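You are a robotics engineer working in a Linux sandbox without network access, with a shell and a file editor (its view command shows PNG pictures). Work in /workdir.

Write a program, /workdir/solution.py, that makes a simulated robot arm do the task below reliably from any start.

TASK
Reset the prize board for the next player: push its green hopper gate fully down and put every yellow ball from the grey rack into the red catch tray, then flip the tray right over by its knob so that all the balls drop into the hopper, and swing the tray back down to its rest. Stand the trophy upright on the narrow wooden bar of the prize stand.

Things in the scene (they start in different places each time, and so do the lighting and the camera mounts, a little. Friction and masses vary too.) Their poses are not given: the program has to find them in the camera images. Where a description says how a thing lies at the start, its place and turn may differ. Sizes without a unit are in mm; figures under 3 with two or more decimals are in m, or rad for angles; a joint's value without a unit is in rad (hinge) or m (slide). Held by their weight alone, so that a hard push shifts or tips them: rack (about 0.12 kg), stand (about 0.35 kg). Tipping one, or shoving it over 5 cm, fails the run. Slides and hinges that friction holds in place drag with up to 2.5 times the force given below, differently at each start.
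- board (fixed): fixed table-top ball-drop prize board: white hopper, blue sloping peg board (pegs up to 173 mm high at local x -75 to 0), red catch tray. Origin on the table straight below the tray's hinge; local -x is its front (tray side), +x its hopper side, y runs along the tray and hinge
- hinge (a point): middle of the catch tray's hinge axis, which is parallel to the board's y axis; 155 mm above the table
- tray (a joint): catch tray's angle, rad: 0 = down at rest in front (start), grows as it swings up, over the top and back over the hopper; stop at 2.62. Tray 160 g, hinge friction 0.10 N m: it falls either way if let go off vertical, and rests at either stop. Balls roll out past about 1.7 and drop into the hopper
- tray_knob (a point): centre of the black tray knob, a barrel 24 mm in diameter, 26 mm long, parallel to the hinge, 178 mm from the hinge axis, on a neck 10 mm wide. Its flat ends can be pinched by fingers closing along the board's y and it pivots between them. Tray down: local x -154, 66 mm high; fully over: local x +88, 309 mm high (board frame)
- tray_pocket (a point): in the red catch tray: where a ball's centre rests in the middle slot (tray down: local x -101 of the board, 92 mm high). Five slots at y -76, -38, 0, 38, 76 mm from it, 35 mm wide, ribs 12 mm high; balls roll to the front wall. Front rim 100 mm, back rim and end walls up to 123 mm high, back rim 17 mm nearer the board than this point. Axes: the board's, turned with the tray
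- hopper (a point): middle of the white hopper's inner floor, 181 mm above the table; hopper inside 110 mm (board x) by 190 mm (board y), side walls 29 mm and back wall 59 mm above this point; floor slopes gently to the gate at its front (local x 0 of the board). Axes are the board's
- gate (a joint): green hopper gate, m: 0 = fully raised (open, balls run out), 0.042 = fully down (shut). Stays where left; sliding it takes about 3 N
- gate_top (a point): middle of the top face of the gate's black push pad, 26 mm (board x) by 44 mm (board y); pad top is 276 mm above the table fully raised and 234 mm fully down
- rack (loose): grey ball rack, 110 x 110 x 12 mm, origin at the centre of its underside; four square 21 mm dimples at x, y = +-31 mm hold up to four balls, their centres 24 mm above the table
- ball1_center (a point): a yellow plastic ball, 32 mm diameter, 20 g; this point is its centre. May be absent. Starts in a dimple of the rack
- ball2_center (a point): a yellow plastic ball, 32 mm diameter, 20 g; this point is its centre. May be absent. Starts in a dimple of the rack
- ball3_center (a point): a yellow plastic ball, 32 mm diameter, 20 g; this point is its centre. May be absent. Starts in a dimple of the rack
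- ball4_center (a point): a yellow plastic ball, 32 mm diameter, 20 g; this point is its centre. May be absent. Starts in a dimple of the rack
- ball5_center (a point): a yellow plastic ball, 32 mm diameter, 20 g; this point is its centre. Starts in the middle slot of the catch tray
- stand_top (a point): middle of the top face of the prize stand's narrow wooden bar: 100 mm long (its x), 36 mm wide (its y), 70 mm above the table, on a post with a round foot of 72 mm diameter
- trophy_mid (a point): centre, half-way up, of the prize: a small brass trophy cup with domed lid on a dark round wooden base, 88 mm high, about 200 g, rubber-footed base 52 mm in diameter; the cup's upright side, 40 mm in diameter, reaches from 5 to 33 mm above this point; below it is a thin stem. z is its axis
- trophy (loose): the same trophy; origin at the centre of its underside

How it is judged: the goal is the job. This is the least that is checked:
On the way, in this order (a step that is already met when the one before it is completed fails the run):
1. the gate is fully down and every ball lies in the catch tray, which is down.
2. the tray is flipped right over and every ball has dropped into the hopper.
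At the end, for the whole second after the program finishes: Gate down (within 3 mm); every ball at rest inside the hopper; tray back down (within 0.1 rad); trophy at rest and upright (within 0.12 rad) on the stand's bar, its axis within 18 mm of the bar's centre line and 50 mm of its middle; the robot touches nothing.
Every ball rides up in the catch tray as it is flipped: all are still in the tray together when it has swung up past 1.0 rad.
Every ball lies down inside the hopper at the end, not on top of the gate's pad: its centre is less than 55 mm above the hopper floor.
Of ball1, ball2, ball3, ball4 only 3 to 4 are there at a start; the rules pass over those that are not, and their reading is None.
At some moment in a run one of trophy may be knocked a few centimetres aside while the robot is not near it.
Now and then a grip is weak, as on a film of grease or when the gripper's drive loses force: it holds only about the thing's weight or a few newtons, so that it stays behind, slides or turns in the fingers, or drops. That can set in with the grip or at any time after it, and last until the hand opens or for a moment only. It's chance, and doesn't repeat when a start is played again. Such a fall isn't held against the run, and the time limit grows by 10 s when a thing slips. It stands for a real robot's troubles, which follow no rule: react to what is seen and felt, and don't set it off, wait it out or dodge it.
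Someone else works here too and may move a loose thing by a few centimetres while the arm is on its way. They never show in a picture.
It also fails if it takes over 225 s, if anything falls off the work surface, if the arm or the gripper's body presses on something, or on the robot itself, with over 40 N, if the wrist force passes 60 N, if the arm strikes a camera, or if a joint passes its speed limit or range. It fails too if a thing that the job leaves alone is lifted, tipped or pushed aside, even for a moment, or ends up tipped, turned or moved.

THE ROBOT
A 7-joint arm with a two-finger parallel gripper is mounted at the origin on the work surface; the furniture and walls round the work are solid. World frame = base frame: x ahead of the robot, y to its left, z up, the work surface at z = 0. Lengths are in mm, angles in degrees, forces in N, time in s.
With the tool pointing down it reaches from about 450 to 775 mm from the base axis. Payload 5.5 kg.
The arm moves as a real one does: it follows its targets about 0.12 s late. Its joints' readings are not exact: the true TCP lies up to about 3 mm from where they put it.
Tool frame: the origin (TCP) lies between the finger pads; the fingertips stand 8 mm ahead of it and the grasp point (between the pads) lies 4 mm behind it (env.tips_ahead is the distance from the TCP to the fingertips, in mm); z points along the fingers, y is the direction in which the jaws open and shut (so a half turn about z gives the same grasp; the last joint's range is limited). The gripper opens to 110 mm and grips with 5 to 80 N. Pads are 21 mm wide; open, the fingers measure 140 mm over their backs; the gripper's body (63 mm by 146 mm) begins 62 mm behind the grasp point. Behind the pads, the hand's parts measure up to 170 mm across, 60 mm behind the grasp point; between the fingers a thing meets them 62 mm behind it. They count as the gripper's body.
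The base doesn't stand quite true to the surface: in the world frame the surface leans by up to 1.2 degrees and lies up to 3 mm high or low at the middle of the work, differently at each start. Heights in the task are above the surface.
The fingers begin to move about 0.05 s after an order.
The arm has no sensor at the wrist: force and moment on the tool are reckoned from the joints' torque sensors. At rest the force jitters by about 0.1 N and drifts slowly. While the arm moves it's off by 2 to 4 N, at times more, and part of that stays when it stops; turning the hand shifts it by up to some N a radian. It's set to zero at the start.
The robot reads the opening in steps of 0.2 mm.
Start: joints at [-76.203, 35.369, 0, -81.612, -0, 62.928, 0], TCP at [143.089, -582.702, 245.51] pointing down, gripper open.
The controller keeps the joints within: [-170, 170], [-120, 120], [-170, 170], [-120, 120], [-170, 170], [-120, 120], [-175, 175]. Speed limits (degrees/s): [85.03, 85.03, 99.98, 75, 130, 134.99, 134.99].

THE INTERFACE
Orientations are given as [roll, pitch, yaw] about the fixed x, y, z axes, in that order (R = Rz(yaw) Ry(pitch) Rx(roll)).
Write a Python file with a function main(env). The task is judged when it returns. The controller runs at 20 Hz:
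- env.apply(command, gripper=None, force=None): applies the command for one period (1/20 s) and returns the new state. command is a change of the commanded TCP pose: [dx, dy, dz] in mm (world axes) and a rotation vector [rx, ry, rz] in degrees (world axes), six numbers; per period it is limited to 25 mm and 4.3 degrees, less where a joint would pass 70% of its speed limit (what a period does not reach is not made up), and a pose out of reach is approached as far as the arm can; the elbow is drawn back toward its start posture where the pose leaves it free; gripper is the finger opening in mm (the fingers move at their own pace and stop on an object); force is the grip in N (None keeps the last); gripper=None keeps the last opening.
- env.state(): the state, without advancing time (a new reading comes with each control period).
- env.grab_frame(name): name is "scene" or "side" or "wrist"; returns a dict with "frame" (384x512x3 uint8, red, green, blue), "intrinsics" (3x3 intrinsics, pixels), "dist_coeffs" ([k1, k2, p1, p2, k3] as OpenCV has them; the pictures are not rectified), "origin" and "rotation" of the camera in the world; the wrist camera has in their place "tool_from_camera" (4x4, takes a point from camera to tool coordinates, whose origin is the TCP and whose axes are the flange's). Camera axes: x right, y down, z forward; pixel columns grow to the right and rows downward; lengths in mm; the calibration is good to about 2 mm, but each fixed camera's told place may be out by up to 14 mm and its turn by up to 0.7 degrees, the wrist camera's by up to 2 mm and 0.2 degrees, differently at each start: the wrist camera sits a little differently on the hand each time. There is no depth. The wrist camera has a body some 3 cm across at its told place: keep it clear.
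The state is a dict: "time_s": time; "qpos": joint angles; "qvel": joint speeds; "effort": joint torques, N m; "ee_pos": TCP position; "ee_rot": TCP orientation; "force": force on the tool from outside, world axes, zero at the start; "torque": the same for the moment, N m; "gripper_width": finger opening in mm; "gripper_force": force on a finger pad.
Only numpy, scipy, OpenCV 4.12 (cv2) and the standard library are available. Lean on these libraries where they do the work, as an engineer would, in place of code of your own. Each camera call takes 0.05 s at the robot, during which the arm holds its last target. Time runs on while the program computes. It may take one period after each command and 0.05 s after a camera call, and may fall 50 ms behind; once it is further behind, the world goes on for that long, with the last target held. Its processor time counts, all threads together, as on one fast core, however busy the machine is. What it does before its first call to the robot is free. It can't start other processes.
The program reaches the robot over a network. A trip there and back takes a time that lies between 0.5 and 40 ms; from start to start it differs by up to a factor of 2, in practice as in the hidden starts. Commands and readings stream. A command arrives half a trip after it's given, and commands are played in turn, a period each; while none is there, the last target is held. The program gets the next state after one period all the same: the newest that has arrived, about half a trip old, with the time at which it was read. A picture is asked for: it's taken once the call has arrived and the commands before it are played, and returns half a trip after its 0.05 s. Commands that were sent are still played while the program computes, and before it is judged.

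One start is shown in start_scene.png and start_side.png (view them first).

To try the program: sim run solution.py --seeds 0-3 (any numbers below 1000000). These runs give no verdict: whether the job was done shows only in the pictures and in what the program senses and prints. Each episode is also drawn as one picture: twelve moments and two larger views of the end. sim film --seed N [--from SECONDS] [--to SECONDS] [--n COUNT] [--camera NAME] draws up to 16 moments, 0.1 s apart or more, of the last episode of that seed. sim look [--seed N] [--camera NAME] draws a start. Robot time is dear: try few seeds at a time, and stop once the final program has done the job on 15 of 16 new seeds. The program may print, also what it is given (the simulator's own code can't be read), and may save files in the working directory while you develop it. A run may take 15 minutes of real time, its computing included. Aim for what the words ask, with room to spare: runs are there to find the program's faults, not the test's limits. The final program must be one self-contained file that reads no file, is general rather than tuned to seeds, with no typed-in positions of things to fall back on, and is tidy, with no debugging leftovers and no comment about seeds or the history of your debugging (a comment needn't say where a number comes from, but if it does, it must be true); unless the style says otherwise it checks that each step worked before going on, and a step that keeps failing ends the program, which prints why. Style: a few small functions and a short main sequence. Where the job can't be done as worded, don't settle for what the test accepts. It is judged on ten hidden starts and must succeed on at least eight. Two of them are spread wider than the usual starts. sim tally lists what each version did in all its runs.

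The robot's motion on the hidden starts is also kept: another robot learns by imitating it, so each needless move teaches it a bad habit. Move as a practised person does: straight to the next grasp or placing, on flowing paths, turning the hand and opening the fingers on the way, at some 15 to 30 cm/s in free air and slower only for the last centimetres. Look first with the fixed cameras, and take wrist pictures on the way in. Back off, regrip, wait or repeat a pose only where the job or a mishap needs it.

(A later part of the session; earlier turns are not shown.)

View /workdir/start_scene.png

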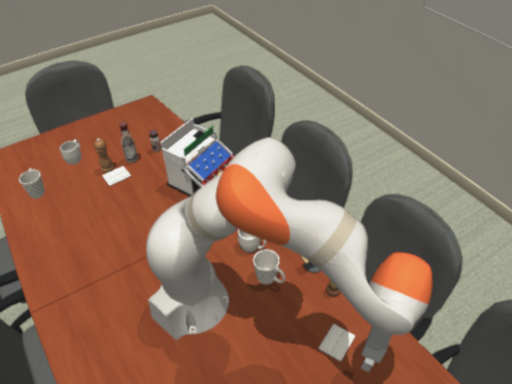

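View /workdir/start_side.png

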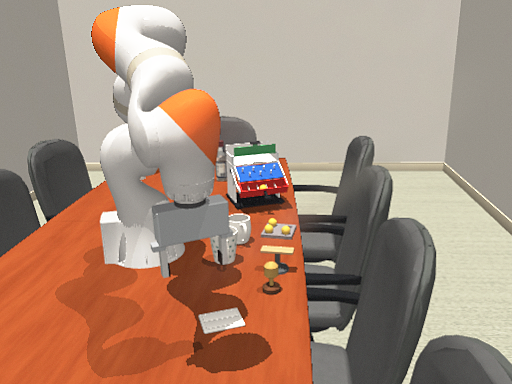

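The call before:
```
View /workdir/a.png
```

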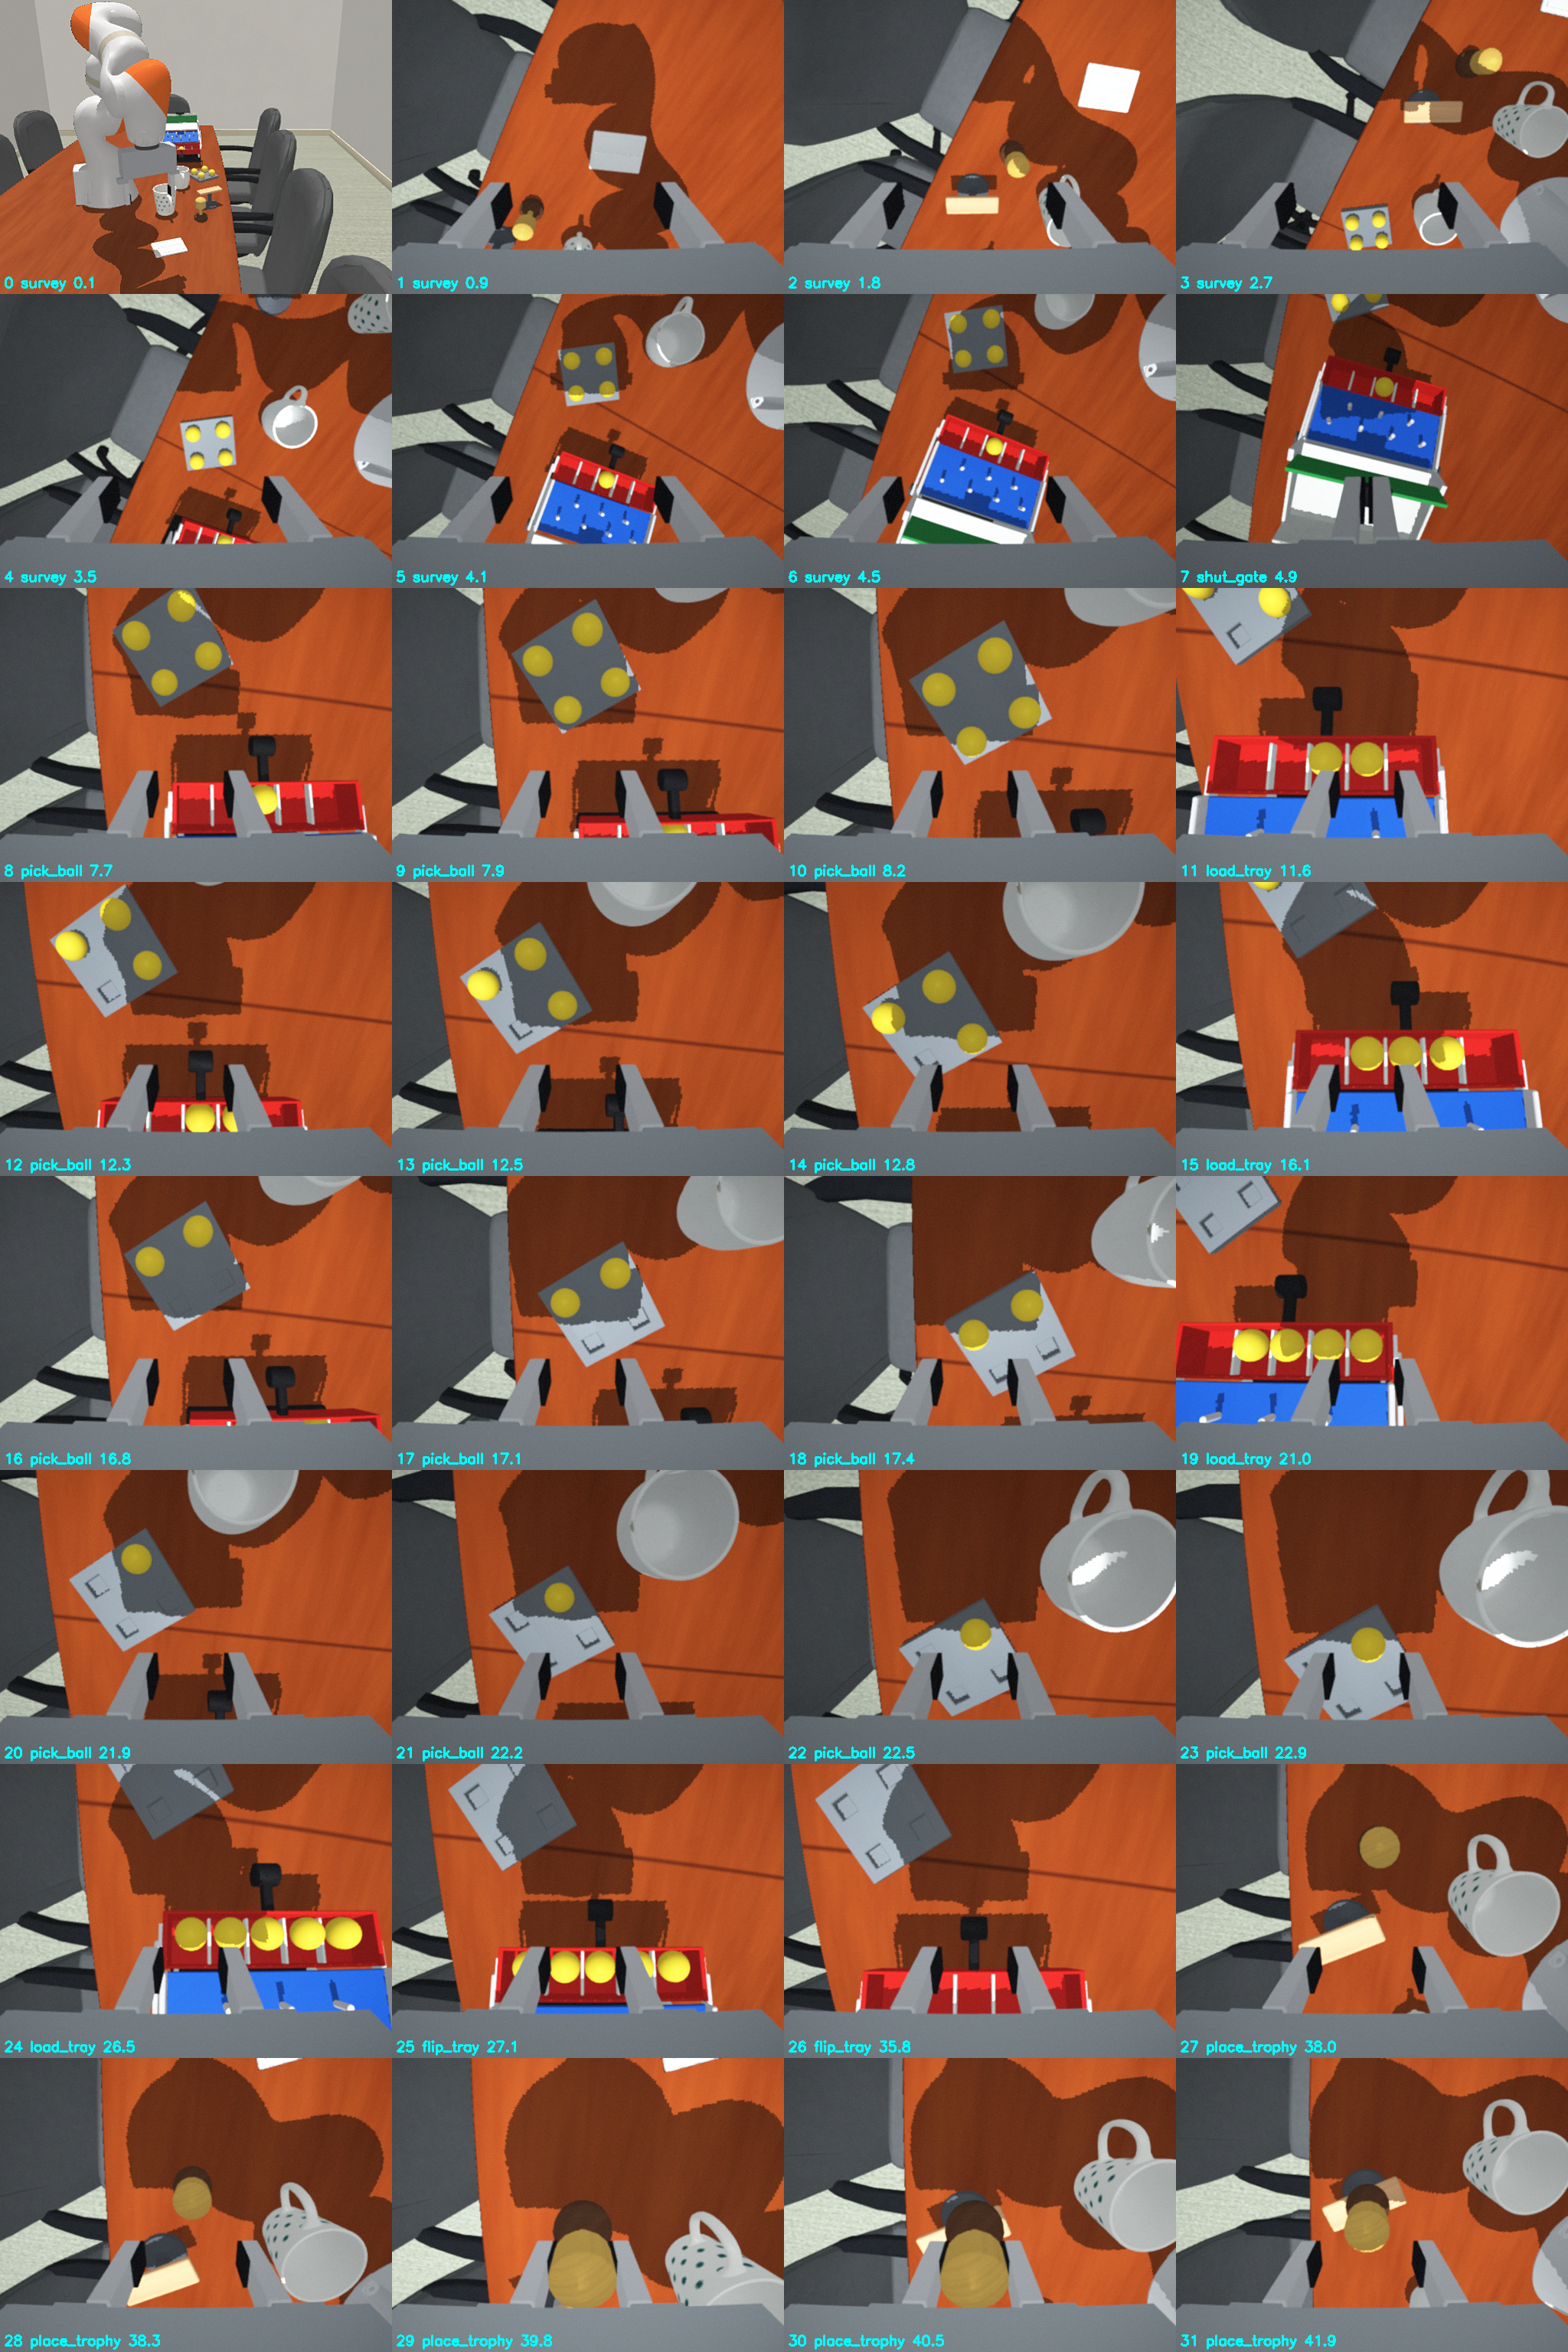

